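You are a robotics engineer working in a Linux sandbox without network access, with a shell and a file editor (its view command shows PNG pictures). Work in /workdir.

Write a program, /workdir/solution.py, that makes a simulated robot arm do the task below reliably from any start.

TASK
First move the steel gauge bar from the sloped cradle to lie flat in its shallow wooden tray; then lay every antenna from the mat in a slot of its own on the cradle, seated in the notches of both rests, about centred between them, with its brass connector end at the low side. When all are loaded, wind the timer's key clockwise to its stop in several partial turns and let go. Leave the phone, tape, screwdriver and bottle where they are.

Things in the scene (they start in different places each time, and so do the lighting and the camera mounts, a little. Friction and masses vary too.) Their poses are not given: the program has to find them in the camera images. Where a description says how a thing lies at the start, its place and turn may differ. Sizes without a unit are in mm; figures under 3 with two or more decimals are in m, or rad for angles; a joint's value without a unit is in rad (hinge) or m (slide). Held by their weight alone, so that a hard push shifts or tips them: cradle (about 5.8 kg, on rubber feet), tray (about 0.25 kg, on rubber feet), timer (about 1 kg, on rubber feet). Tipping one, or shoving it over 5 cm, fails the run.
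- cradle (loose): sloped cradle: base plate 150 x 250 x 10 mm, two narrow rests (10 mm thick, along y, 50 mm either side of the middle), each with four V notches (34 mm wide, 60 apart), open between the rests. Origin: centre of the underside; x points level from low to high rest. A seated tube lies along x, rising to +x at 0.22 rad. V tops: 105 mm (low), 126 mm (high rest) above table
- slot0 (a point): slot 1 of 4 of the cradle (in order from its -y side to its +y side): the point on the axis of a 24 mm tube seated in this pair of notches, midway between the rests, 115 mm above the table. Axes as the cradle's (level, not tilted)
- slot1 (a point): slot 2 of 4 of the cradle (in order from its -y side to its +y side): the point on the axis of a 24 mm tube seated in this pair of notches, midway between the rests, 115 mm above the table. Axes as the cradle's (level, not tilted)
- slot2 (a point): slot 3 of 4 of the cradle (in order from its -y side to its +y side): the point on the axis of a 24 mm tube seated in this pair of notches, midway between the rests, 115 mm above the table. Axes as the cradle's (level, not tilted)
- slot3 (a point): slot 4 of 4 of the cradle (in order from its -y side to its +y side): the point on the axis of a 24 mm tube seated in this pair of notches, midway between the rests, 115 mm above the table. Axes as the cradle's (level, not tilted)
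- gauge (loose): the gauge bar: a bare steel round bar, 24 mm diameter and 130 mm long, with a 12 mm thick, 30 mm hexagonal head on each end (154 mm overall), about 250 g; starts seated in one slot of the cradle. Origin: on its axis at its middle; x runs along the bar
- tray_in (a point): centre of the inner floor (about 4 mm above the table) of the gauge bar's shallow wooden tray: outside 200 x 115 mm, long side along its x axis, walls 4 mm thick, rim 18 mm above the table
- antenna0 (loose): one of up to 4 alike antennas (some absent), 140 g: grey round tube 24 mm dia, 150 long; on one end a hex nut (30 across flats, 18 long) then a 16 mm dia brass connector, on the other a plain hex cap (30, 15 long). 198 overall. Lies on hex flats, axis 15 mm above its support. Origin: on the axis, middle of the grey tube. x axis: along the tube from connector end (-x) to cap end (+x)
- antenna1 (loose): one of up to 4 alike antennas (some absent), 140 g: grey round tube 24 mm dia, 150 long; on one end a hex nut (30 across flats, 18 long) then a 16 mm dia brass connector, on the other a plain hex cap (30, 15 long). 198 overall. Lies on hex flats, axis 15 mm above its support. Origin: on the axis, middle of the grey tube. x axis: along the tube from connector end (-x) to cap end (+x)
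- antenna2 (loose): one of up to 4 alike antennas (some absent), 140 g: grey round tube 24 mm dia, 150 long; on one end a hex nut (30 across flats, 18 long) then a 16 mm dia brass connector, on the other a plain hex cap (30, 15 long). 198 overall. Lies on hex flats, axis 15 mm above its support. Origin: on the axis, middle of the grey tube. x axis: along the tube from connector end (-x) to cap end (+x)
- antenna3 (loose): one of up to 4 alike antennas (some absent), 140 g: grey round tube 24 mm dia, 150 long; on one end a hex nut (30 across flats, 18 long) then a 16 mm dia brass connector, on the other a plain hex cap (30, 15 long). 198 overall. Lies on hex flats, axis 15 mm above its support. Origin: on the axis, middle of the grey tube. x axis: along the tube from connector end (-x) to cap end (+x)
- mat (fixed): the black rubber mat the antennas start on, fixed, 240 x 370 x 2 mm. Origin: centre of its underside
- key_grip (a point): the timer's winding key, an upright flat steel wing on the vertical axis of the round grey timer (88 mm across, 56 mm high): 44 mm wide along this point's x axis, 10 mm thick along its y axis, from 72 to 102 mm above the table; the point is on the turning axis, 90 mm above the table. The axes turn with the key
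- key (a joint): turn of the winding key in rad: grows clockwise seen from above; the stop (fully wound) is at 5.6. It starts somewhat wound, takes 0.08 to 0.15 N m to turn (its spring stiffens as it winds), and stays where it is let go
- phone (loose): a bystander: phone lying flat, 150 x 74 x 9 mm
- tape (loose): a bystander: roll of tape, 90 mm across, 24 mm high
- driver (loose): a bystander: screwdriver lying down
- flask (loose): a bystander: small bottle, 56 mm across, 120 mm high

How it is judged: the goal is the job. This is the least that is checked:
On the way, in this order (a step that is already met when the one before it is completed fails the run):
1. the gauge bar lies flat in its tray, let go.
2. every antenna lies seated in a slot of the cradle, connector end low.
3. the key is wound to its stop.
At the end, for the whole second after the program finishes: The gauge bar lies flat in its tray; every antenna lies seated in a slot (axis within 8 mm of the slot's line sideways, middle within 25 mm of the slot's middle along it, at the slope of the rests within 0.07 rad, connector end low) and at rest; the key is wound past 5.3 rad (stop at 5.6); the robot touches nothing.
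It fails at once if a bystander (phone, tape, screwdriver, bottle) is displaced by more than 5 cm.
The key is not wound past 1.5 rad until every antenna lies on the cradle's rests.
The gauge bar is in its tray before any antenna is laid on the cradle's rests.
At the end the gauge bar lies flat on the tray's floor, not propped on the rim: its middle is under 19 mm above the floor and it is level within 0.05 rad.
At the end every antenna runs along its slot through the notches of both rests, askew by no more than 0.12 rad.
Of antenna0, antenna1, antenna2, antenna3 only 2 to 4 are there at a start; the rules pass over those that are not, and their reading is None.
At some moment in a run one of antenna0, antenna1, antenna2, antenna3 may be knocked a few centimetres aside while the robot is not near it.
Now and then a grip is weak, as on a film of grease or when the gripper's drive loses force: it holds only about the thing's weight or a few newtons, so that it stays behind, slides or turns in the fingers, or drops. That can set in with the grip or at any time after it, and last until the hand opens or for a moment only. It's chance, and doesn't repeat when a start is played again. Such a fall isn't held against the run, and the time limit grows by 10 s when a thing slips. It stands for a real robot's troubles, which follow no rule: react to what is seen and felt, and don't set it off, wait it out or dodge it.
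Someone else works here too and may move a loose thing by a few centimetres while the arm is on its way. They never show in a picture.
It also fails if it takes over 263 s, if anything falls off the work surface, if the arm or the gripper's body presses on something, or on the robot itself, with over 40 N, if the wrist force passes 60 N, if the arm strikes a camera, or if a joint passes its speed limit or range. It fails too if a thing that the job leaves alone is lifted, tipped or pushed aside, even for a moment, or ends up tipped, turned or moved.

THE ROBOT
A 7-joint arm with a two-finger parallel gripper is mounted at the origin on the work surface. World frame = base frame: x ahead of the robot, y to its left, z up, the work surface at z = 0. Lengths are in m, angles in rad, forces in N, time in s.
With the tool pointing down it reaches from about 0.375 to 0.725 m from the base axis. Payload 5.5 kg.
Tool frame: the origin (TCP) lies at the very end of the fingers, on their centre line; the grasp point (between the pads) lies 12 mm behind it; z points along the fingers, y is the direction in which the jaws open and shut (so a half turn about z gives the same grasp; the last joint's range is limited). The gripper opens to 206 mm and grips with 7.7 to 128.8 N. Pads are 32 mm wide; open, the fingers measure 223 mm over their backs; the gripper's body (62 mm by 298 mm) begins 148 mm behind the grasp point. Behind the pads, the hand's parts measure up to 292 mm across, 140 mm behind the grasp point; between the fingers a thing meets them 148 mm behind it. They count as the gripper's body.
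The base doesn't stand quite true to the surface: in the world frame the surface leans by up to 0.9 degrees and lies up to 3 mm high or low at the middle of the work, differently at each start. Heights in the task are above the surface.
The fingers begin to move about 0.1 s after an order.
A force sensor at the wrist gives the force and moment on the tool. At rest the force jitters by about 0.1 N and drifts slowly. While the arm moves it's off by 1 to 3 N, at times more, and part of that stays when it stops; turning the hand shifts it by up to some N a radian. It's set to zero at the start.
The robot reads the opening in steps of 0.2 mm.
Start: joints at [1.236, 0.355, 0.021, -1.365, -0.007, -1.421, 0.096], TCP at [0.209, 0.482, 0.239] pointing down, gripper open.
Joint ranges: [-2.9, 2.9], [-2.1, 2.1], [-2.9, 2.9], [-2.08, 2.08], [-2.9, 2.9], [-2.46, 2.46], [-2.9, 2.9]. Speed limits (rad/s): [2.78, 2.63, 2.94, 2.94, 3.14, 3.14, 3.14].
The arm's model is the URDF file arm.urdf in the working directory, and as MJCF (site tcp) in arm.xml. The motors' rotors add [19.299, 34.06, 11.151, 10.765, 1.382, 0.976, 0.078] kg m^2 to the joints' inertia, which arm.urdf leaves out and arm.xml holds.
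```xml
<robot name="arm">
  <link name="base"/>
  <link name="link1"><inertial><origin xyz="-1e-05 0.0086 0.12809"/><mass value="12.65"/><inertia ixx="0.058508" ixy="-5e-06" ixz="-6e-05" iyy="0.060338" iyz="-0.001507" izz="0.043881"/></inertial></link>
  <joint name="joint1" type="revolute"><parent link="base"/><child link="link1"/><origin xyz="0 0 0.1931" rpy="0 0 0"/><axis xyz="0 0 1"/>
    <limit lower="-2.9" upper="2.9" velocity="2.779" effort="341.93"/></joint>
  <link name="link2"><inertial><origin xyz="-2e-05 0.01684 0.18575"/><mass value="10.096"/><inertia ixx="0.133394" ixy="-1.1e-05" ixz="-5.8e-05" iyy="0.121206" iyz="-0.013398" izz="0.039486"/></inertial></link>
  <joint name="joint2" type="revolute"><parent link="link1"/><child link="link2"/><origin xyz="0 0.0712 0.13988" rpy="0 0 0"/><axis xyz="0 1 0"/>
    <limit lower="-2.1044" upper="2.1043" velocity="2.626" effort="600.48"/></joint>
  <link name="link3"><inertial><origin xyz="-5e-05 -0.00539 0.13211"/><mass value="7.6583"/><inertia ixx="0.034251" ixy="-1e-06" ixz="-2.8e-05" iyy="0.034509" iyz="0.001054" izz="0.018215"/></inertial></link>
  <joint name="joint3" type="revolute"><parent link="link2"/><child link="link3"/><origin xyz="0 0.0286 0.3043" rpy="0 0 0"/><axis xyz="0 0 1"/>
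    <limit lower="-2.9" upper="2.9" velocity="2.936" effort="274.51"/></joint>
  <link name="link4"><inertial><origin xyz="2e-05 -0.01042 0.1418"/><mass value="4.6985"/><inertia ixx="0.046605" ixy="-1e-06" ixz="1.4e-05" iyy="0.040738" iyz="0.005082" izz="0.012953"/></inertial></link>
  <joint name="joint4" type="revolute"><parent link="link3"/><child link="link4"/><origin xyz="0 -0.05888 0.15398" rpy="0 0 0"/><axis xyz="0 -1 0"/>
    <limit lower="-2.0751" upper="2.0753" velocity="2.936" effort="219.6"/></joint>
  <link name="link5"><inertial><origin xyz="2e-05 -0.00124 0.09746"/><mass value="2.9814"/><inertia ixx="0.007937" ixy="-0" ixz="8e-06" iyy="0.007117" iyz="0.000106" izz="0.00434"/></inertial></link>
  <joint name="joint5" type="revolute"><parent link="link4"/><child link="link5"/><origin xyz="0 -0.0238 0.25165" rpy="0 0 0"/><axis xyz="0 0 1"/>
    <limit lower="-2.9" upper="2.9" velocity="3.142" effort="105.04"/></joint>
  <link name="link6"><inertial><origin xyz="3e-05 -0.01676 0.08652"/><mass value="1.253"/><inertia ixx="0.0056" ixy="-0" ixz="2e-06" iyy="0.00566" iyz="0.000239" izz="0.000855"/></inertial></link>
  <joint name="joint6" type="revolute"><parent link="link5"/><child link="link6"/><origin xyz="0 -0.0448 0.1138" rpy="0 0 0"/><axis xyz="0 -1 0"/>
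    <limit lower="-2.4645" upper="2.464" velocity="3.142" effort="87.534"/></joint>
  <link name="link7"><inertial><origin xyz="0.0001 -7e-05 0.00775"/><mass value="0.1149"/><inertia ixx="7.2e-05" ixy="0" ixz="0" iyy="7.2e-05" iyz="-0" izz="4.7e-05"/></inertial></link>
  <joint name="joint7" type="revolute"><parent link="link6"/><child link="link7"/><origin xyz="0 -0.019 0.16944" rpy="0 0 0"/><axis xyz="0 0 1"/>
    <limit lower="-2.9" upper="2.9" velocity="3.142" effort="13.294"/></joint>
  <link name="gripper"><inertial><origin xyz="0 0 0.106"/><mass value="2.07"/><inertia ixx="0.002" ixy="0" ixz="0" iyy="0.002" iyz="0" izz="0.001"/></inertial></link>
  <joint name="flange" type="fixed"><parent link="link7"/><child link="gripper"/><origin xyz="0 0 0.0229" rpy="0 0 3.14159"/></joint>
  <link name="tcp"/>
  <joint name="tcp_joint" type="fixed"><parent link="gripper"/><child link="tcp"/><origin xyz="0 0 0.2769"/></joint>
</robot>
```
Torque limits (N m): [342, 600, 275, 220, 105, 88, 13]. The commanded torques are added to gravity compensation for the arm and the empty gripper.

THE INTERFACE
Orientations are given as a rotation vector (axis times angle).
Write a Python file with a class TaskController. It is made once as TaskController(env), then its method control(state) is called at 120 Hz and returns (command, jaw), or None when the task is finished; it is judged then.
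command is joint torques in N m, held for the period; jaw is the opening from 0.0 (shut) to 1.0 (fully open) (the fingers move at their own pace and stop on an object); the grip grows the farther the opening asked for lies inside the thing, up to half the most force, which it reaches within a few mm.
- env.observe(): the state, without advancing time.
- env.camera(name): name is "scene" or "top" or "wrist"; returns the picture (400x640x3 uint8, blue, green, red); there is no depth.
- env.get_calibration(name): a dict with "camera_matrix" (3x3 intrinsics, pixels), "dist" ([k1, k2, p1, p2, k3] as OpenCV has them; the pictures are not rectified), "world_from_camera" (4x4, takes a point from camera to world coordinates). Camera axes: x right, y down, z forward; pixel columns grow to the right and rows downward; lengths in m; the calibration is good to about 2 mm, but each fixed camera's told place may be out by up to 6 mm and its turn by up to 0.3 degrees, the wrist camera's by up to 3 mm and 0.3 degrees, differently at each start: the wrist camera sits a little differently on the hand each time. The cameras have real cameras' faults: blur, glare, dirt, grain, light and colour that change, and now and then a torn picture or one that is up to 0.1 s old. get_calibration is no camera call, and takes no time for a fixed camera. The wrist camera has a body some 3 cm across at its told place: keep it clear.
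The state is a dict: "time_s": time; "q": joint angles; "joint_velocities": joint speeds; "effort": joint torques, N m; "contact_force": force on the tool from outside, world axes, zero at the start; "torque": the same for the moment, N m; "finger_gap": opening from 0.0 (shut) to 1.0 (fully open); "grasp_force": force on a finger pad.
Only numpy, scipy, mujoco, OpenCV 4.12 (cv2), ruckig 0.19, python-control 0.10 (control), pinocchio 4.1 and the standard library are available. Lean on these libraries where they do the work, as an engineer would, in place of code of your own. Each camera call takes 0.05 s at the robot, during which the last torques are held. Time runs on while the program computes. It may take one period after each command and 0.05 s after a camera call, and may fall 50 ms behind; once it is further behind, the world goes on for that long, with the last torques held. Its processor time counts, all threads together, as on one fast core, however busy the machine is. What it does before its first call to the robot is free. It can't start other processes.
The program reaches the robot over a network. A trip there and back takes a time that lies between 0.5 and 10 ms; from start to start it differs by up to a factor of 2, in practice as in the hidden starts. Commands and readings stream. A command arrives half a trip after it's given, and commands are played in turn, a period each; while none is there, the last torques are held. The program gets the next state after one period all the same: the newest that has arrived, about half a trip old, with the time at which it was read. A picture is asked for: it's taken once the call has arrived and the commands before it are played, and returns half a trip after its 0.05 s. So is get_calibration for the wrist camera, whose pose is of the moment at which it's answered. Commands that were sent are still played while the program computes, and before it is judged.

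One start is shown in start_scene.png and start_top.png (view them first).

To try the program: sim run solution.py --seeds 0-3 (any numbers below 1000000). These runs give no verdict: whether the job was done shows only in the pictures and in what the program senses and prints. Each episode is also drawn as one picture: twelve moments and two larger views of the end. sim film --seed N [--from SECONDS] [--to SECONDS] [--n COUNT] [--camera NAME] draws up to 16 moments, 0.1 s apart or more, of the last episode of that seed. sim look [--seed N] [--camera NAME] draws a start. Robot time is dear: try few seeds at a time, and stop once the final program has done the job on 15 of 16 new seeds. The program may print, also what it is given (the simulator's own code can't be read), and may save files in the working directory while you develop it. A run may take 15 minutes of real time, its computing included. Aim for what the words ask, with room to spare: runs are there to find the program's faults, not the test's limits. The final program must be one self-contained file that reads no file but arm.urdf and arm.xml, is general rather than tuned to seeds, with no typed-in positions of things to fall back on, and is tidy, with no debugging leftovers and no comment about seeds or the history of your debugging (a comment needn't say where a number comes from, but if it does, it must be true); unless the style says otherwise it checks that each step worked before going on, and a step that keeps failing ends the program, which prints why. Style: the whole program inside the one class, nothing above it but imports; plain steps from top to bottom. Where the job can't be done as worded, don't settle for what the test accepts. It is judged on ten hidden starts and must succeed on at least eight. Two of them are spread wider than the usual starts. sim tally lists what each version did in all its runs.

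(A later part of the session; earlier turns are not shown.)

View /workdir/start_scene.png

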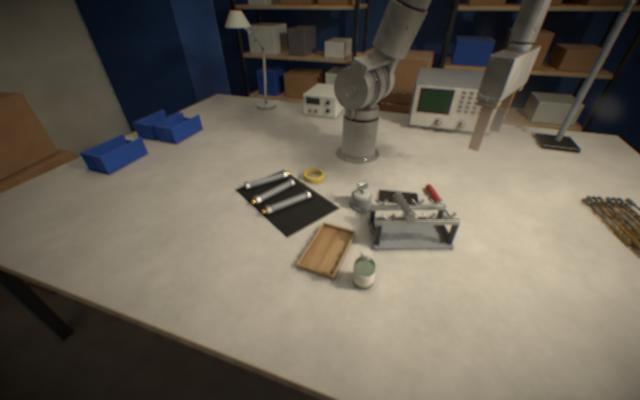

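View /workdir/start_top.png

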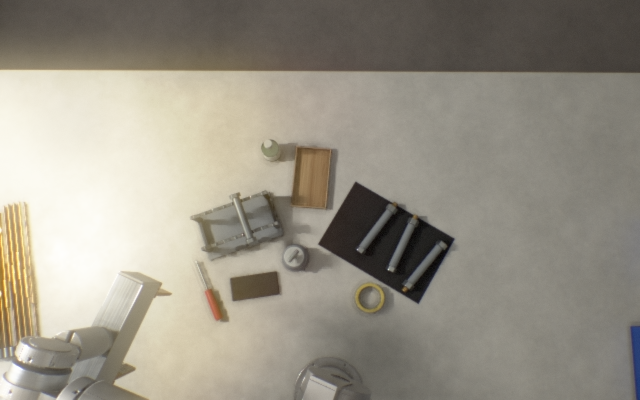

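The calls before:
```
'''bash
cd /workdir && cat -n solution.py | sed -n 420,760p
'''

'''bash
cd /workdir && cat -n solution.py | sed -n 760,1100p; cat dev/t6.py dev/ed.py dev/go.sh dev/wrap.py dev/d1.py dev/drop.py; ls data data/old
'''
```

```text
   420	        self.update(self.mat, views)
   421	        found = self.find_bars(self.antenna, views, self.mat.pose, False)
   422	        plain = sum(score > 0.33 for _, score in found)
   423	        self.count = min(4, max(2, self.count, len(self.seated) + plain))
   424	        self.waiting = [bar for bar, _ in found[:self.count - len(self.seated)]]
   425	        return self.waiting
   426	
   427	    def seat(self, slot):
   428	        return 0, slot, 0.115, 0, self.SLOPE
   429	
   430	    def check_cradle(self):
   431	        """Notes which slots hold an antenna that is seated, centred and the right way round.
   432	        Returns the poses of the antennas that lie in the slots in any other way."""
   433	        views = yield from self.survey(self.cradle.pose)
   434	        self.update(self.cradle, views)
   435	        fits = []
   436	        for slot in self.SLOTS:
   437	            seat = self.compose(self.cradle.pose, self.seat(slot))
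   438	            fits.append(self.fit_bar(self.antenna, seat, views, (1, 0)))
   439	        bars = [bar for bar, score in fits if score > self.antenna.least]
   440	        self.seated = {self.slot_of(bar): self.relative(self.cradle.pose, bar)
   441	                       for bar in bars if self.slot_of(bar) is not None}
   442	        astray = [bar for bar in bars
   443	                  if not any(self.overlap(bar, other) for other in bars if self.slot_of(other))]
   444	        self.waiting = [bar for bar in self.waiting if self.on_mat(bar)] + astray
   445	        self.load_cradle_model()
   446	        return astray
   447	
   448	    def note_waiting(self, bars):
   449	        self.waiting = bars + [bar for bar in self.waiting
   450	                               if not any(self.overlap(bar, other) for other in bars)]
   451	
   452	    def slot_of(self, bar):
   453	        x, y, z, yaw, pitch = self.relative(self.cradle.pose, bar)
   454	        slot = min(self.SLOTS, key=lambda slot: abs(slot - y))
   455	        seated = (abs(x) < 0.013 and abs(y - slot) < 0.004 and abs(yaw) < 0.05
   456	                  and abs(z - 0.115 - x * self.SLOPE) < 0.007 and abs(pitch - self.SLOPE) < 0.07)
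   457	        return slot if seated else None
   458	
   459	    def in_tray(self, bar):
   460	        tips = self.apply(self.frame(self.relative(self.tray.pose, bar)),
   461	                          [(-0.077, 0, 0), (0.077, 0, 0)])
   462	        return (abs(tips[:, :2]) < (0.097, 0.043)).all() and (tips[:, 2] < 0.028).all()
   463	
   464	    def on_mat(self, bar):
   465	        return (abs(self.relative(self.mat.pose, bar)[:3]) < (0.12, 0.185, 0.035)).all()
   466	
   467	    def search(self, kind, likely):
   468	        """Looks round for loose bars of a kind, in the likely place first."""
   469	        visited = []
   470	        for spot in (likely, self.cradle.pose, self.tray.pose, self.mat.pose, self.timer.pose):
   471	            if any(np.linalg.norm(spot[:2] - other[:2]) < 0.05 for other in visited):
   472	                continue
   473	            visited.append(spot)
   474	            views = yield from self.survey(spot)
   475	            for thing in (self.cradle, self.tray):
   476	                if np.linalg.norm(thing.pose[:2] - spot[:2]) < 0.15:
   477	                    self.update(thing, views)
   478	            bars = [bar for bar, _ in self.find_bars(kind, views, spot, True)]
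   479	            if bars:
   480	                return bars
   481	        raise RuntimeError(f"the {kind.name} is not to be seen")
   482	
   483	    def find_bars(self, kind, views, spot, any_height):
   484	        """The poses and scores of the loose bars of a kind around a spot, the plainest first."""
   485	        settled = [(self.antenna, self.compose(self.cradle.pose, bar)) for bar in self.seated.values()]
   486	        if self.gauge.pose is not None:
   487	            settled.append((self.gauge, self.gauge.pose))
   488	        views = [self.unexplained(view, settled) for view in views]
   489	        turns = [(yaw, 0) for yaw in np.arange(0, np.pi, 0.06)]
   490	        guesses = []
   491	        for height in (0.017, 0.115) if any_height else (0.017,):
   492	            spots = self.grid((*spot[:2], self.table + height), 0.22, 0.005)
   493	            guesses += self.peaks(self.scan(kind, views[-1:], spots, turns, 2), spots, turns, 8)
   494	        if any_height:
   495	            guesses = [self.guess_height(kind, guess, views) for guess in guesses]
   496	            guesses += [self.compose(self.cradle.pose, self.seat(slot))
   497	                        for slot in self.SLOTS if slot not in self.seated]
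   498	        rival = self.gauge if kind is self.antenna else self.antenna
   499	        taken, bars = [pose for _, pose in settled], []
   500	        for bar, score in sorted((self.fit_bar(kind, guess, views) for guess in guesses),
   501	                                 key=lambda fit: -fit[1]):
   502	            if score < kind.least or any(self.overlap(bar, other) for other in taken):
   503	                continue
   504	            score = self.rate_bar(kind, bar, views)
   505	            if score > kind.least:
   506	                other, other_score = self.fit_bar(rival, bar, views)
   507	                if other_score < score + 0.05:
   508	                    bars.append((bar, score))
   509	                taken.append(bar)
   510	                for view in views:
   511	                    self.hide(view, *((kind, bar) if other_score < score else (rival, other)))
   512	        return bars
   513	
   514	    def unexplained(self, view, settled):
   515	        """A copy of a view without the settled bars and the edges of cradle, tray and mat."""
   516	        known = np.zeros_like(view.edges[0])
   517	        for thing in (self.cradle, self.tray, self.mat):
   518	            points, directions = self.outline(thing, thing.pose, view)
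   519	            pixels = self.project(view.matrix @ self.frame(thing.pose), points).round()
   520	            for (u, v), direction in zip(pixels, directions):
   521	                cv2.circle(known, (int(u), int(v)), 2, (direction / np.hypot(*direction)).tolist(), -1)
   522	        keep = (known * view.edges[0]).sum(2) <= 0.7 * np.linalg.norm(view.edges[0], axis=2)
   523	        copy = SimpleNamespace(**vars(view))
   524	        copy.clear, copy.edges = view.clear.copy(), [view.edges[0] * keep[..., None]]
   525	        self.blank(copy, [self.apply(self.frame(pose), part) for kind, pose in settled
   526	                          for part in kind.parts])
   527	        return copy
   528	
   529	    def guess_height(self, kind, guess, views):
   530	        """Slides and tilts a bar seen in the last view along its rays until both views agree."""
   531	        eye = views[-1].camera[:3, 3]
   532	        ray = (guess[:3] - eye) / (guess[2] - eye[2])
   533	        heights = self.table + np.arange(0.015, 0.15, 0.006)
   534	        spots = eye + np.outer(heights - eye[2], ray)
   535	        axis = self.frame(guess)[:3, 0]
   536	        spots = np.concatenate([spots + along * axis for along in np.arange(-0.024, 0.025, 0.008)])
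   537	        lines = [axis + rise * ray for rise in np.tan(np.arange(-0.8, 0.81, 0.1))]
   538	        turns = [(np.arctan2(y, x), np.arctan2(z, np.hypot(x, y))) for x, y, z in lines]
   539	        return self.peaks(self.scan(kind, views, spots, turns, 2), spots, turns, 1)[0]
   540	
   541	    def fit_bar(self, kind, guess, views, blurs=(2, 1, 0)):
   542	        """Fits a bar's whole pose, an antenna's both ways round. Returns the pose and its score."""
   543	        fits = []
   544	        ways = [guess, guess * (1, 1, 1, 1, -1) + (0, 0, 0, np.pi, 0)]
   545	        for pose in ways if kind is self.antenna else ways[:1]:
   546	            spots = self.along(pose, np.arange(-0.036, 0.037, 0.003))
   547	            pose = self.peaks(self.scan(kind, views, spots, [pose[3:]], 1), spots, [pose[3:]], 1)[0]
   548	            pose, _ = self.refine(kind, pose, views, [0, 1, 2, 3, 4], blurs)
   549	            fits.append((pose, self.rate_bar(kind, pose, views)))
   550	        return max(fits, key=lambda fit: fit[1])
   551	
   552	    def rate_bar(self, kind, pose, views):
   553	        """A bar's edges count only in part where one side or both ends lack them. It must be
   554	        grey and above the table; an antenna gains by a brass tip."""
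   555	        found, shown = np.zeros(3), np.full(3, 1e-3)
   556	        for view in views:
   557	            points, directions = self.outline(kind, pose, view)
   558	            pixels = self.project(view.matrix @ self.frame(pose), points)
   559	            part = np.where(abs(points[:, 0]) > 0.064, 2, points[:, 1] > 0)
   560	            found += np.bincount(part, (self.sample(view.edges[0], pixels) * directions).sum(1), 3)
   561	            shown += np.bincount(part, np.hypot(*directions.T)
   562	                                 * np.maximum(self.sample(view.clear, pixels), 0.5), 3)
   563	        score = (found.sum() / shown.sum() + (found / shown).min()) / 2
   564	        tube = np.mean([np.sort(self.tint(view, self.along(pose, np.linspace(-0.06, 0.06, 7))))
   565	                        for view in views], 0)
   566	        sunk = self.table + 0.003 - pose[2] + 0.075 * abs(np.sin(pose[4]))
   567	        score -= max(0, tube[5] - 0.12) + 10 * max(0, sunk)
   568	        if kind is self.antenna:
   569	            tip = self.along(pose, (-0.104, -0.101, -0.098))
   570	            beside = self.apply(self.frame(pose), [(-0.104, -0.017, 0), (-0.104, 0.017, 0)])
   571	            brass = np.mean([self.tint(view, tip).mean() - max(tube[3], *self.tint(view, beside))
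   572	                             for view in views])
   573	            score += np.clip(brass, 0, 0.15)
   574	        return score
   575	
   576	    def tint(self, view, points):
   577	        """How much yellower some points look than the picture does on the whole."""
   578	        pixels = self.project(view.matrix, points)
   579	        return self.sample(view.yellow, pixels) * self.sample(view.clear, pixels) / 2
   580	
   581	    def overlap(self, bar, other):
   582	        x, y, z, yaw, _ = self.relative(other, bar)
   583	        return abs(x) < 0.16 and abs(y) < 0.02 and abs(np.sin(yaw)) < 0.3
   584	
   585	    # ------------------------------------------------------------------ fitting models to pictures
   586	
   587	    def look(self, name="wrist"):
   588	        """The median of three pictures, which outvotes a torn one, taken with the arm at rest."""
   589	        yield from self.rest()
   590	        pictures = [self.env.camera(name) for _ in range(3)]
   591	        picture = np.maximum(np.minimum(*pictures[:2]),
   592	                             np.minimum(np.maximum(*pictures[:2]), pictures[2]))
   593	        told = self.calibration[name]
   594	        picture = cv2.undistort(picture, told["camera_matrix"], told["dist"])
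   595	        if name != "wrist":
   596	            return self.view(picture, told["camera_matrix"], told["world_from_camera"])
   597	        hand = self.hand_frame(self.state["q"])
   598	        view = self.view(picture, told["camera_matrix"], hand @ self.mount)
   599	        half = self.opening() * 500
   600	        parts = [self.box((-100, 27), (-400, 400), (160, 161))]
   601	        for side in (-1, 1):
   602	            parts.append(np.vstack([self.box((-17, 17), (side * half, side * (half + 9)), (0, 1)),
   603	                                    self.box((-21, 21), (side * half, side * (half + 16)), (140, 141))]))
   604	            parts.append(self.box((-21, 21), (side * half, side * (half + 55)), (137, 160)))
   605	        self.blank(view, [self.apply(hand, part) for part in parts])
   606	        return view
   607	
   608	    def view(self, picture, lens, camera):
   609	        """A picture with its edges as (cos, sin) of twice their angle, at three blurs.
   610	        Wood counts as one flat colour, so that its grain and the shadows on it give no edges."""
   611	        shade = np.log(cv2.GaussianBlur(picture.astype(np.float32), (0, 0), 0.8) + 20)
   612	        yellow = cv2.GaussianBlur(shade[..., 2] - shade[..., 0], (0, 0), 0.6)
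   613	        yellow -= np.median(yellow[:280:4, ::4])
   614	        wood = np.clip((yellow - 0.08) / 0.22, 0, 1)
   615	        shade = np.dstack([shade, wood / 2])
   616	        dx = cv2.Sobel(shade, -1, 1, 0, scale=1 / 8)
   617	        dy = cv2.Sobel(shade, -1, 0, 1, scale=1 / 8)
   618	        mean, plain = np.array([[1, 1, 1, 0]]) / 3, np.square(1 - wood)
   619	        cos, sin = (plain * cv2.transform(term, mean) + term[..., 3]
   620	                    for term in (dy * dy - dx * dx, -2 * dx * dy))
   621	        strength = np.sqrt(cv2.magnitude(cos, sin)) + 1e-6
   622	        ridge = np.square(np.square(strength / cv2.dilate(strength, np.ones((3, 3)))))
   623	        edges = np.dstack([cos, sin]) * (ridge / (strength * (strength + 0.025)))[..., None]
   624	        view = SimpleNamespace(picture=picture, lens=lens, camera=camera, edges=[edges],
   625	                               yellow=yellow, matrix=lens @ np.linalg.inv(camera)[:3],
   626	                               clear=np.zeros(picture.shape[:2], np.uint8))
   627	        view.clear[8:-8, 14:-14] = 1
   628	        self.blank(view, [])
   629	        return view
   630	
   631	    def hide(self, view, thing, pose):
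   632	        self.blank(view, [self.apply(self.frame(pose), part) for part in thing.parts])
   633	
   634	    def blank(self, view, parts):
   635	        """Takes what the convex parts cover out of a view."""
   636	        for part in parts:
   637	            hull = cv2.convexHull(self.project(view.matrix, part).round().astype(np.int32))
   638	            cv2.fillConvexPoly(view.clear, hull, 0)
   639	            cv2.polylines(view.clear, [hull], True, 0, 7)
   640	        edges = view.edges[0] * view.clear[..., None]
   641	        view.edges = [edges] + [cv2.GaussianBlur(edges, (0, 0), blur) for blur in (1, 2)]
   642	
   643	    def outline(self, thing, pose, view):
   644	        """Points on the model's edges that a view can see, and their weighted directions."""
   645	        frame = self.frame(pose)
   646	        rays = (np.linalg.inv(frame) @ view.camera[:, 3])[:3] - thing.points
   647	        one, two = ((rays * normals).sum(1) > 0 for normals in thing.faces)
   648	        weights = thing.lengths * np.where(one != two, 1, 0.5 * (one & two & thing.sharp))
   649	        keep = np.flatnonzero(weights)
   650	        for planes in thing.solids:
   651	            rate = planes[:, :3] @ rays[keep].T + 1e-12
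   652	            cross = -(planes[:, :3] @ thing.points[keep].T + planes[:, 3:] + 3e-4) / rate
   653	            keep = keep[np.where(rate < 0, cross, 0).max(0).clip(0)
   654	                        > np.where(rate > 0, cross, 1).min(0)]
   655	        points, matrix = thing.points[keep], view.matrix @ frame
   656	        step = self.project(matrix, points + 0.001 * thing.tangents[keep]) - self.project(matrix, points)
   657	        angle = 2 * np.arctan2(step[:, 1], step[:, 0])
   658	        weights = weights[keep] * np.hypot(*step.T)
   659	        weights /= weights.sum()
   660	        return points, np.column_stack([np.cos(angle), np.sin(angle)]) * weights[:, None]
   661	
   662	    def scan(self, thing, views, spots, turns, blur):
   663	        """How well the edges match for each turn (rows) at each spot (columns)."""
   664	        scores = np.zeros((len(turns), len(spots)), np.float32)
   665	        middle = spots.mean(0)
   666	        for (row, turn), view in product(enumerate(turns), views):
   667	            pose = (*middle, *turn)
   668	            points, directions = self.outline(thing, pose, view)
   669	            skip = 1 + len(points) // (150 if len(spots) > 3000 else 400)
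   670	            points, directions = points[::skip], directions[::skip].astype(np.float32) * skip
   671	            own = self.apply(view.matrix @ self.frame(pose), points).astype(np.float32).T
   672	            shift = ((spots - middle) @ view.matrix[:, :3].T).astype(np.float32)
   673	            u, v, w = (shift[:, [i]] + own[i] for i in range(3))
   674	            found = cv2.remap(view.edges[blur], u / w, v / w,
   675	                              cv2.INTER_NEAREST if len(spots) > 3000 else cv2.INTER_LINEAR)
   676	            scores[row] += found.reshape(len(spots), -1) @ directions.ravel()
   677	        return scores / len(views)
   678	
   679	    @staticmethod
   680	    def peaks(scores, spots, turns, count, spacing=0.025):
   681	        """The poses of the highest scores that are some way apart."""
   682	        rows, best = scores.argmax(0), scores.max(0)
   683	        poses = []
   684	        while len(poses) < count and best.max() > -1:
   685	            i = best.argmax()
   686	            poses.append(np.array([*spots[i], *turns[rows[i]]]))
   687	            offsets = (spots - spots[i]) @ TaskController.frame(poses[-1])[:3, :2]
   688	            best[np.hypot(offsets[:, 0] / 2, offsets[:, 1]) < spacing] = -1
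   689	        return poses
   690	
   691	    def refine(self, thing, pose, views, free, blurs=(2, 1, 0)):
   692	        """Climbs to the best match in the free coordinates; returns the pose and its score."""
   693	        steps = np.diag((0.001, 0.001, 0.002, 0.01, 0.015))[free]
   694	        for blur in blurs:
   695	            outlines = [self.outline(thing, pose, view) for view in views]
   696	
   697	            def mismatch(change):
   698	                frame = self.frame(pose + change @ steps)
   699	                return -sum(np.vdot(self.sample(view.edges[blur], self.project(view.matrix @ frame, points)),
   700	                                    directions) for view, (points, directions) in zip(views, outlines))
   701	
   702	            simplex = np.eye(len(free) + 1, len(free), -1) * (1 + 1.5 * blur)
   703	            result = minimize(mismatch, simplex[0], method="Nelder-Mead", options=dict(
   704	                initial_simplex=simplex, xatol=0.1 + 0.3 * blur, fatol=0.01, maxfev=200))
   705	            pose = pose + result.x @ steps
   706	        shown = sum(np.hypot(*directions.T) @ self.sample(
   707	            view.clear, self.project(view.matrix @ self.frame(pose), points))
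   708	            for view, (points, directions) in zip(views, outlines))
   709	        return pose, -result.fun / max(shown, 0.55 * len(views))
   710	
   711	    def find(self, thing, pose, views, radius, turn=0.4):
   712	        """The best fit near a pose. The height is fitted only if there are two views."""
   713	        spots = self.grid(pose[:3], radius, 0.004)
   714	        yaws = [0] if thing is self.timer else np.linspace(-turn, turn, 2 * round(turn / 0.05) + 1)
   715	        turns = [(pose[3] + yaw, pose[4]) for yaw in yaws]
   716	        guesses = self.peaks(self.scan(thing, views[-1:], spots, turns, 2), spots, turns, 3, 0.006)
   717	        free = [0, 1] + [2] * (len(views) > 1 and thing is not self.tray) + [3] * (thing is not self.timer)
   718	        fits = [self.refine(thing, guess, views, free) for guess in guesses]
   719	        fits.append(self.refine(thing, pose, views, free, (1, 0)))
   720	        return max(fits, key=lambda fit: fit[1] - 0.6 * self.apart(fit[0], pose))
   721	
   722	    @staticmethod
   723	    def project(matrix, points):
   724	        pixels = points @ matrix[:, :3].T + matrix[:, 3]
   725	        return pixels[:, :2] / pixels[:, 2:]
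   726	
   727	    @staticmethod
   728	    def sample(image, pixels):
   729	        return cv2.remap(image, pixels.astype(np.float32)[None], None, cv2.INTER_LINEAR)[0]
   730	
   731	    # ------------------------------------------------------------------ models (sizes in mm)
   732	
   733	    def build_models(self):
   734	        box, rod = self.box, self.rod
   735	        self.mat = self.model("mat", [box((-120, 120), (-185, 185), (0, 2))], 0.2)
   736	        self.gauge = self.model("gauge bar", [
   737	            rod(0, 12, -65, 65), rod(0, 16.5, -77, -65), rod(0, 16.5, 65, 77)], 0.18)
   738	        self.antenna = self.model("antenna", [
   739	            rod(0, 12, -75, 75), rod(0, 16.5, -93, -75), rod(0, 8, -108, -93),
   740	            rod(0, 16.5, 75, 90)], 0.24)
   741	        self.timer = self.model("timer", [
   742	            rod(2, 43.5, 0, 11), rod(2, 36.5, 11, 56), rod(2, 31, 56, 57)], 0.15)
   743	        self.key = self.model("key", [box((-21, 21), (-4.5, 4.5), (73, 101))])
   744	        self.tray = self.model("tray", [box((-100, 100), (-57.5, 57.5), (0, 18))], 0.15)
   745	        self.walls = self.model("tray walls", [
   746	            *(box((-100, 100), (side * 53.5, side * 57.5), (0, 18)) for side in (-1, 1)),
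   747	            *(box((side * 96, side * 100), (-53.5, 53.5), (0, 18)) for side in (-1, 1))])
   748	        parts = [box((-74, 74), (-124, 124), (1, 11))]
   749	        sloped = self.frame((0, 0, 0.115, 0, self.SLOPE))
   750	        for x in (-50, 50):
   751	            beam_x, _, beam_z = 1000 * self.apply(sloped, (x / 1000, 0, -0.026))
   752	            across = (beam_x - 5, beam_x + 5)
   753	            parts.append(box(across, (-124, 124), (beam_z - 4, beam_z + 4)))
   754	            for side in (-1, 1):
   755	                parts.append(box(across, (side * 107, side * 121), (11, beam_z - 4)))
   756	                for slot in self.SLOTS:
   757	                    flank = [(x + dx, 1000 * slot + side * dy, dz) for dx in (-5, 5)
   758	                             for dy, dz in ((0, -17), (16, -1), (17.5, -2.5), (1.5, -18.5))]
   759	                    parts.append(self.apply(sloped, np.array(flank) / 1000))
   760	        parts += [box((-39, 50), (side * 109, side * 121), (11, 22)) for side in (-1, 1)]
```

```text
   760	        parts += [box((-39, 50), (side * 109, side * 121), (11, 22)) for side in (-1, 1)]
   761	        self.cradle = self.model("cradle", parts, 0.12)
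   762	        self.bare_cradle = parts
   763	
   764	    def load_cradle_model(self):
   765	        """Makes the seated antennas part of the cradle's model."""
   766	        load = [self.apply(self.frame(bar), part) for bar in self.seated.values()
   767	                for part in self.antenna.parts]
   768	        loaded = self.model("cradle", self.bare_cradle + load, self.cradle.least)
   769	        vars(self.cradle).update(vars(loaded), pose=self.cradle.pose)
   770	
   771	    @staticmethod
   772	    def box(xs, ys, zs):
   773	        return np.array(list(product(xs, ys, zs))) / 1000
   774	
   775	    @staticmethod
   776	    def rod(axis, radius, start, end):
   777	        corners = [(along, radius * np.cos(angle), radius * np.sin(angle))
   778	                   for along in (start, end) for angle in np.arange(24) * np.pi / 12]
   779	        return np.roll(corners, axis, 1) / 1000
   780	
   781	    @staticmethod
   782	    def model(name, parts, least=0.0):
   783	        """A thing made of convex parts, its edges sampled; least is the score that shows it."""
   784	        rows, solids = [], []
   785	        for corners in parts:
   786	            hull = ConvexHull(corners)
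   787	            normals = hull.equations[:, :3]
   788	            solids.append(np.unique(hull.equations.round(6), axis=0))
   789	            for face, k in product(range(len(normals)), range(3)):
   790	                other = hull.neighbors[face, k]
   791	                if other > face and normals[face] @ normals[other] < 0.999:
   792	                    a, b = corners[np.delete(hull.simplices[face], k)]
   793	                    length = np.linalg.norm(b - a)
   794	                    count = max(1, round(length / 0.005))
   795	                    rows += [[*(a + (b - a) * (i + 0.5) / count), *((b - a) / length),
   796	                              *normals[face], *normals[other], length / count] for i in range(count)]
   797	        points, tangents, one, two, lengths = np.split(np.array(rows), (3, 6, 9, 12), axis=1)
   798	        return SimpleNamespace(name=name, parts=parts, solids=solids, least=least, pose=None,
   799	                               points=points, tangents=tangents, lengths=lengths[:, 0],
   800	                               faces=(one, two), sharp=(one * two).sum(1) < 0.8)
   801	
   802	    # ------------------------------------------------------------------ poses
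   803	
   804	    @staticmethod
   805	    def frame(pose):
   806	        x, y, z, yaw, pitch = pose[:5]
   807	        cy, sy, cp, sp = np.cos(yaw), np.sin(yaw), np.cos(pitch), np.sin(pitch)
   808	        return np.array([[cy * cp, -sy, -cy * sp, x], [sy * cp, cy, -sy * sp, y],
   809	                         [sp, 0, cp, z], [0, 0, 0, 1]])
   810	
   811	    @staticmethod
   812	    def apply(frame, points):
   813	        return np.asarray(points) @ frame[:3, :3].T + frame[:3, 3]
   814	
   815	    @staticmethod
   816	    def wrap(angle):
   817	        return (angle + np.pi) % (2 * np.pi) - np.pi
   818	
   819	    def compose(self, base, local):
   820	        """The world pose of a pose given on a level base."""
   821	        return np.array([*self.apply(self.frame(base), local[:3]), base[3] + local[3], local[4]])
   822	
   823	    def relative(self, base, pose):
   824	        return np.array([*self.apply(np.linalg.inv(self.frame(base)), pose[:3]),
   825	                         self.wrap(pose[3] - base[3]), pose[4]])
   826	
   827	    def apart(self, pose, other, lever=0.1):
   828	        return np.linalg.norm(pose[:2] - other[:2]) + lever * abs(self.wrap(pose[3] - other[3]))
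   829	
   830	    @staticmethod
   831	    def raised(pose, height):
   832	        return np.array([*pose[:2], pose[2] + height, *pose[3:]])
   833	
   834	    def along(self, pose, distances):
   835	        return self.apply(self.frame(pose), np.outer(distances, (1, 0, 0)))
   836	
   837	    def backed(self, hand, distance):
   838	        return np.array([*self.apply(self.frame(hand), (0, 0, distance)), *hand[3:]])
   839	
   840	    @staticmethod
   841	    def grid(centre, radius, step):
   842	        offsets = np.arange(-round(radius / step), round(radius / step) + 1) * step
   843	        x, y = np.meshgrid(offsets, offsets)
   844	        return np.column_stack([x.ravel(), y.ravel(), np.zeros(x.size)]) + centre
   845	
   846	    # ------------------------------------------------------------------ arm and gripper
   847	
   848	    def hand_frame(self, q):
   849	        self.data.qpos[:] = q
   850	        mujoco.mj_kinematics(self.arm, self.data)
   851	        frame = np.eye(4)
   852	        frame[:3, :3] = self.data.site_xmat[0].reshape(3, 3) * (1, -1, -1)
   853	        frame[:3, 3] = self.data.site_xpos[0]
   854	        return frame
   855	
   856	    def solve(self, pose, q=None):
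   857	        """The joint angles of an arm pose, or None if there are none within the joints' ranges."""
   858	        if q is None:
   859	            bearing, swivel = np.arctan2(pose[1], pose[0]), pose[5]
   860	            q = (bearing - swivel / 2, 0.6, 0, -1.4, -swivel / 2, -1.2, bearing - pose[3])
   861	        q, goal = np.array(q), self.frame(pose)
   862	        q[2] = pose[5]
   863	        jacobian, free = np.zeros((6, 7)), [0, 1, 3, 4, 5, 6]
   864	        for _ in range(20):
   865	            frame = self.hand_frame(q)
   866	            error = np.append(goal[:3, 3] - frame[:3, 3],
   867	                              cv2.Rodrigues(goal[:3, :3] @ frame[:3, :3].T)[0])
   868	            if abs(error).max() < 1e-6:
   869	                return q if q[3] < -0.15 and (abs(q) < self.arm.jnt_range[:, 1] - 0.04).all() else None
   870	            mujoco.mj_comPos(self.arm, self.data)
   871	            mujoco.mj_jacSite(self.arm, self.data, jacobian[:3], jacobian[3:], 0)
   872	            step = np.linalg.solve(jacobian[:, free], error)
   873	            q[free] += step / max(1, 2 * abs(step).max())
   874	        return None
   875	
   876	    def plan(self, *hands):
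   877	        """The cost and arm poses of the swivel and wrist winding that suit some hand poses best."""
   878	        over = self.raised(hands[0], max(0, self.height - hands[0][2]))
   879	        twist = over[3] - np.arctan2(over[1], over[0])
   880	        best = np.inf, None
   881	        for swivel, laps in product((0, -0.4, -0.8, -1.2, 0.5, 1.0), (-1, 0, 1)):
   882	            winding = self.wrap(twist) + 2 * np.pi * laps
   883	            if abs(winding) > 3.7 or abs(swivel) >= best[0]:
   884	                continue
   885	            poses = [np.append(hand[:5] + np.array((0, 0, 0, winding - twist, 0)), swivel)
   886	                     for hand in (over, *hands)]
   887	            joints = [self.solve(pose) for pose in poses]
   888	            if all(q is not None for q in joints):
   889	                margin = (self.arm.jnt_range[:, 1] - np.abs(joints)).min()
   890	                cost = abs(swivel) + 0.2 * abs(winding) + 10 * max(0, 0.2 - margin)
   891	                if cost < best[0]:
   892	                    best = cost, poses[1:]
   893	        return best
   894	
   895	    def near(self, hand):
   896	        """The arm pose for a hand pose, with the present swivel and wrist winding."""
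   897	        return np.array([*hand[:3], self.pose[3] + self.wrap(hand[3] - self.pose[3]), hand[4],
   898	                         self.pose[5]])
   899	
   900	    def rise(self):
   901	        """Goes straight up to the travel height. False if a held bar was lost on the way."""
   902	        return (yield from self.move(self.raised(self.pose, max(0, self.height - self.pose[2]))))
   903	
   904	    def travel(self, goal):
   905	        """Goes to an arm pose over the top of everything. False if a held bar was lost."""
   906	        route = [goal]
   907	        if np.linalg.norm(goal[:2] - self.pose[:2]) > 0.015 or (
   908	                self.holding and abs(goal[3:5] - self.pose[3:5]).max() > 0.2):
   909	            route = [self.raised(pose, max(0, self.height - pose[2]))
   910	                     for pose in (self.pose, goal)] + route
   911	        for pose in route:
   912	            if not (yield from self.move(pose)):
   913	                if self.holding and not self.gripping():
   914	                    return False
   915	                raise RuntimeError("the hand ran into something")
   916	        return True
   917	
   918	    def feel(self, goal, short_of, force):
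   919	        """Comes up to a pose ever more slowly. False if the hand touches something first."""
   920	        for distance, speed in ((0.032, 0.15), (0.008, 0.028), (0.0, 0.012)):
   921	            if not (yield from self.move(short_of(goal, distance), speed,
   922	                                         force=force if speed < 0.1 else 15)):
   923	                return False
   924	        return True
   925	
   926	    def move(self, goal, speed=0.45, turn_speed=2.0, force=30, until=lambda: False):
   927	        """Moves the hand in a straight line (or round the base). False if it stopped early:
   928	        on a change of force, on losing a held bar, or because until() said so."""
   929	        start, change = self.pose, goal - self.pose
   930	        if abs(change).max() < 1e-5:
   931	            return True
   932	
   933	        def pose_at(share):
   934	            pose = start + share * change
   935	            pose[:2] *= max(1, min(np.hypot(*start[:2]), np.hypot(*goal[:2])) / np.hypot(*pose[:2]))
   936	            return pose
   937	
   938	        shares, joints = np.linspace(0, 1, 17), [self.q]
   939	        for share in shares[1:]:
   940	            joints.append(self.solve(pose_at(share), joints[-1]))
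   941	            if joints[-1] is None:
   942	                raise RuntimeError("a move leaves the arm's reach")
   943	        path = CubicSpline(shares, joints)
   944	        rates = abs(path(shares, 1)).max(0) + 1e-9
   945	        length = np.linalg.norm(change[:3]) + 1e-9
   946	        limits, profile = ruckig.InputParameter(1), ruckig.Trajectory(1)
   947	        accel = min(*(self.JOINT_ACCEL / rates), 1.0 / length, 200)
   948	        limits.current_position, limits.target_position = [0.0], [1.0]
   949	        limits.max_velocity = [min(*(self.JOINT_SPEED / rates), speed / length,
   950	                                   turn_speed / (abs(change[3]) + 1e-9), 20)]
   951	        limits.max_acceleration, limits.max_jerk = [accel], [8 * accel]
   952	        ruckig.Ruckig(1).calculate(limits, profile)
   953	
   954	        yield from self.wait(0.05)
   955	        zero, finished = self.force.copy(), True
   956	        for time in np.arange(0, profile.duration, self.PERIOD) + self.PERIOD:
   957	            (share,), (rate,), (gain,) = profile.at_time(min(time, profile.duration))
   958	            self.pose, self.q = pose_at(share), path(share)
   959	            self.velocity = path(share, 1) * rate
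   960	            self.acceleration = path(share, 2) * rate ** 2 + path(share, 1) * gain
   961	            yield
   962	            if (np.linalg.norm(self.force - zero) > force or until()
   963	                    or self.holding and not self.gripping()):
   964	                finished = False
   965	                break
   966	        while not finished and rate > 0:
   967	            rate = max(0.0, rate - 2 * accel * self.PERIOD)
   968	            share = min(1.0, share + rate * self.PERIOD)
   969	            self.pose, self.q, self.velocity = pose_at(share), path(share), path(share, 1) * rate
   970	            self.acceleration = -2 * accel * path(share, 1)
   971	            yield
   972	        self.velocity, self.acceleration = np.zeros(7), np.zeros(7)
   973	        yield
   974	        return finished
   975	
   976	    def wait(self, seconds):
   977	        for _ in range(round(seconds / self.PERIOD)):
   978	            yield
   979	
   980	    def rest(self):
   981	        """Settles, then leaves the arm to its joints' friction while the program looks and thinks."""
   982	        yield from self.wait(0.15)
   983	        self.resting = True
   984	        yield from self.wait(0.1)
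   985	        self.resting = False
   986	
   987	    def set_gap(self, gap):
   988	        """Opens or shuts the fingers and waits until they stand still."""
   989	        self.gap = gap
   990	        yield from self.wait(0.25)
   991	        for _ in range(15):
   992	            before = self.opening()
   993	            yield from self.wait(0.1)
   994	            if abs(self.opening() - before) < 0.0003:
   995	                break
   996	
   997	    def opening(self):
   998	        return self.state["finger_gap"] * self.FULL_GAP
   999	
  1000	    def gripping(self):
  1001	        return self.opening() > 0.015
  1002	
  1003	    def servo(self):
  1004	        """Computed torque with an integrator and the joints' friction fed forward."""
  1005	        if self.resting:
  1006	            self.integral[:] = 0
  1007	            return np.zeros(7)
  1008	        error, gain = self.q - self.state["q"], self.BANDWIDTH
  1009	        self.integral = np.clip(self.integral + 0.15 * gain ** 3 * error * self.PERIOD,
  1010	                                -0.02 * gain ** 2, 0.02 * gain ** 2)
  1011	        self.data.qpos[:], self.data.qvel[:] = self.state["q"], self.velocity
  1012	        self.data.qacc[:] = (self.acceleration + gain ** 2 * error + self.integral
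  1013	                             + 1.5 * gain * (self.velocity - self.state["joint_velocities"]))
  1014	        mujoco.mj_inverse(self.arm, self.data)
  1015	        torque = self.data.qfrc_inverse + self.FRICTION * np.tanh(self.velocity / 0.005)
  1016	        return np.clip(torque, -self.TORQUE_LIMIT, self.TORQUE_LIMIT)
  1017	
  1018	    # ------------------------------------------------------------------ the interface
  1019	
  1020	    def __init__(self, env):
  1021	        cv2.setNumThreads(1)
  1022	        self.env = env
  1023	        self.arm = mujoco.MjModel.from_xml_path("arm.xml")
  1024	        self.arm.opt.gravity[:] = 0
  1025	        self.arm.opt.disableflags |= mujoco.mjtDisableBit.mjDSBL_CONSTRAINT
  1026	        self.data = mujoco.MjData(self.arm)
  1027	        self.build_models()
  1028	        self.calibration = {name: env.get_calibration(name) for name in ("top", "scene", "wrist")}
  1029	        self.state = env.observe()
  1030	
  1031	        self.q = np.array(self.state["q"])
  1032	        hand = self.hand_frame(self.q)
  1033	        self.pose = np.array([*hand[:3, 3], np.arctan2(hand[1, 0], hand[0, 0]), 0, self.q[2]])
  1034	        self.q = self.solve(self.pose, self.q)
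  1035	        self.velocity, self.acceleration, self.integral = np.zeros((3, 7))
  1036	        self.force, self.moment = np.zeros((2, 3))
  1037	        self.gap, self.height = self.FULL_GAP, self.TRAVEL_HEIGHT
  1038	        self.holding = self.resting = False
  1039	
  1040	        self.mount = np.linalg.inv(hand) @ self.calibration["wrist"]["world_from_camera"]
  1041	        self.table = 0.0         # height of the surface
  1042	        self.whereabouts = None  # where a bar was last known to be
  1043	        self.count = 0           # antennas in all
  1044	        self.waiting = []        # poses of the loose antennas
  1045	        self.seated = {}         # poses of the seated antennas on the cradle, by slot
  1046	        self.steps = self.job()
  1047	
  1048	    def control(self, state):
  1049	        self.state = state
  1050	        self.force += 0.5 * (state["contact_force"] - self.force)
  1051	        self.moment += 0.5 * (state["torque"] - self.moment)
  1052	        try:
  1053	            next(self.steps)
  1054	        except StopIteration:
  1055	            return None
  1056	        except RuntimeError as reason:
  1057	            self.say(f"stopped: {reason}")
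  1058	            return None
  1059	        return self.servo(), self.gap / self.FULL_GAP
  1060	
  1061	    def say(self, text):
  1062	        print(f"{self.state['time_s']:6.1f} s  {text}")
from t4h import *
import re
for f in sorted(glob.glob(sys.argv[1])):
    log,r,ev=load(f);done=set();print(f)
    for l in ev:
        m=re.search(r'\[(\d+), (\d+)\]$',l)
        if not m or 'table' in l: continue
        ids=tuple(map(int,m.groups()))
        if ids in done: continue
        done.add(ids);k=r[min(ids[1]+1,len(r)-1)]['know'];setk(k);c.seated=r[ids[1]]['know']['seated'];c.seated={y:b for y,b in c.seated.items() if abs(b[0])<.05};c.load_cradle_model();v=[mk(r[i]) for i in ids]
        c.gauge.pose=r[ids[1]]['know']['gauge'];c.tray.pose[2]=c.table
        spot=(v[0].camera[:3,3]+v[1].camera[:3,3])/2
        near=min(('cradle','tray','mat','timer'),key=lambda n:np.linalg.norm(k[n][:2]-spot[:2]))
        kind=c.gauge if c.gauge.pose is None else c.antenna
        print('  ',ids,near,kind.name[:3],len(c.seated),cands(kind,v,spot,True)[0])
class Ed:
    def __enter__(s): s.s=open('/workdir/solution.py').read(); return s
    def __exit__(s,t,*a):
        if t is None: open('/workdir/solution.py','w').write(s.s)
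    def rep(s,a,b):
        assert s.s.count(a)==1,(a,s.s.count(a)); s.s=s.s.replace(a,b)
    def fn(s,name,new):
        import re
        m=re.search(r'(    @staticmethod\n)?    def %s\(.*?\n\n(?=    (def |@|# --))'%name,s.s,re.S); assert m,name
        s.s=s.s[:m.start()]+(new.strip('\n')+'\n\n' if new else '')+s.s[m.end():]
cd /workdir; cat solution.py dev/wrap.py $2 > dev_run.py; sim run dev_run.py --seeds $1


import pickle as _pk, time as _t, zlib as _z
np.set_printoptions(precision=4,suppress=True,linewidth=170)
_Base=TaskController
class TaskController(_Base):
    def __init__(s,env):
        s.log=[];s.rec=[];s.ev=[];s.nv=0;s.depth=0
        super().__init__(env)
        s.tag='%08x'%_z.crc32(s.calibration['top']['world_from_camera'].tobytes());print('tag',s.tag)
    def dbg(s,*a): s.ev.append(f"{s.state['time_s']:6.1f} "+' '.join(str(x) for x in a))
    def say(s,t): super().say(t); s.dbg('SAY',t)
    def look(s,*a,**k):
        v=yield from super().look(*a,**k)
        v.id=len(s.rec);s.rec.append(dict(t=s.state['time_s'],picture=cv2.imencode('.jpg',v.picture,[1,97,cv2.IMWRITE_JPEG_SAMPLING_FACTOR,cv2.IMWRITE_JPEG_SAMPLING_FACTOR_444])[1],lens=v.lens,camera=v.camera,clear=cv2.imencode('.png',v.clear)[1],pose=s.pose.copy(),fits=[],know=dict(table=s.table,seated=dict(s.seated),**{n:None if getattr(s,n).pose is None else getattr(s,n).pose.copy() for n in('cradle','tray','mat','timer','gauge')})));return v
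    def note(s,what,thing,pose,score,views):
        s.dbg(what,thing.name,pose,round(float(score),3),[v.id for v in views])
        for v in views: s.rec[v.id]['fits'].append((thing.name,np.array(pose)))
    def find(s,thing,pose,views,*a,**k):
        r=super().find(thing,pose,views,*a,**k);s.note('find',thing,*r,views);return r
    def fit_bar(s,kind,guess,views,*a,**k):
        r=super().fit_bar(kind,guess,views,*a,**k)
        if r[1]>.14: s.dbg('   bar',kind.name,r[0],round(r[1],3))
        return r
    def find_bars(s,kind,views,*a):
        r=super().find_bars(kind,views,*a)
        for b,x in r: s.note('bars',kind,b,x,views)
        return r
    def find_on_table(s,thing,views):
        super().find_on_table(thing,views);s.note('table',thing,thing.pose,0,views)
    def calibrate_wrist(s):
        yield from super().calibrate_wrist()
        s.dbg('mount',s.mount[:3,3])
    def check_cradle(s):
        r=yield from super().check_cradle()
        for y,b in s.seated.items(): s.dbg("seated",b)
        s.dbg("astray",r);return r
    def check_hold(s,kind,hold,view):
        r=super().check_hold(kind,hold,view);s.note('hold %s %d %.3f %.3f %.2f'%(r,hold.way,hold.along,hold.depth,hold.pitch),kind,s.bar_for(s.pose,hold),0,[view]);return r
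    def choose_hand(s,kind,bar,*a):
        s.dbg('grip',vars(s.choose_grip(bar)));return super().choose_hand(kind,bar,*a)
    def move(s,goal,*a,**k):
        r=yield from super().move(goal,*a,**k)
        if not r: s.dbg('move stopped',s.pose,'goal',goal[:5],'F',s.force,'M',s.moment)
        return r
    def control(s,st):
        try: r=super().control(st)
        except Exception:
            import traceback;traceback.print_exc();r=None
        if r is None or st['time_s']>258:
            _pk.dump((np.array(s.log,'f4'),s.rec,s.ev),open(f'data/run_{s.tag}.pkl','wb'));open(f'data/run_{s.tag}.txt','w').write('\n'.join(s.ev)+'\n');return None
        s.log.append(np.r_[st['time_s'],s.q,st['q'],r[0],st['contact_force'],st['torque'],s.opening(),st['grasp_force'],s.pose,s.gap])
        return r
SALT=1;WHEN=(2.5,5.0);WHICH=(1,3)
_W=TaskController
class TaskController(_W):
    def __init__(s,env):
        super().__init__(env); s.rng=np.random.default_rng(int(s.tag,16)+SALT); s.was=False; s.at=None; s.drops=0; s.n=0
    def control(s,st):
        r=super().control(st); t=st['time_s']
        if s.holding and not s.was:
            s.n+=1; s.at=t+s.rng.uniform(*WHEN) if s.n in WHICH else None
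        s.was=s.holding
        if r is not None and s.at and s.holding and t>s.at:
            if s.drops!=s.n: s.drops=s.n; print(f'{t:6.1f} INJECT',s.pose)
            if t<s.at+.35: return r[0],.027/.206
        return r
_W=TaskController
class TaskController(_W):
    def __init__(s,env):
        super().__init__(env); s.rng=np.random.default_rng(int(s.tag,16)+SALT); s.was=False; s.at=None; s.drops=0; s.n=0
    def control(s,st):
        r=super().control(st); t=st['time_s']
        if s.holding and not s.was:
            s.n+=1; s.at=t+s.rng.uniform(*WHEN) if s.n in WHICH else None
        s.was=s.holding
        if r is not None and s.at and s.holding and t>s.at:
            if s.drops!=s.n: s.drops=s.n; print(f'{t:6.1f} INJECT',s.pose)
            if t<s.at+.35: return r[0],.027/.206
        return r
data:
full
geo.pk
old
probe_1799221597610.pkl
probe_1799221683971.pkl
run_10f138d9.pkl
run_10f138d9.txt
run_1c0dd75d.pkl
run_1c0dd75d.txt
run_1c649fa9.pkl
run_1c649fa9.txt
run_31cd04a4.pkl
run_31cd04a4.txt
run_42895ed3.pkl
run_42895ed3.txt
run_72815fcd.pkl
run_72815fcd.txt
run_867ba449.pkl
run_867ba449.txt
run_f7234099.pkl
run_f7234099.txt
short

data/old:
b_run_2d990c87.pkl
b_run_44094f07.pkl
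b_run_4d77c161.pkl
c_run_10f138d9.pkl
c_run_1c0dd75d.pkl
c_run_1c649fa9.pkl
c_run_31cd04a4.pkl
c_run_42895ed3.pkl
c_run_72815fcd.pkl
c_run_867ba449.pkl
c_run_f7234099.pkl
run_03b6e87f.pkl
run_07f47f71.pkl
run_2d990c87.pkl
run_44094f07.pkl
run_4d77c161.pkl
run_7da1e480.pkl
run_9f11e4d4.pkl
```

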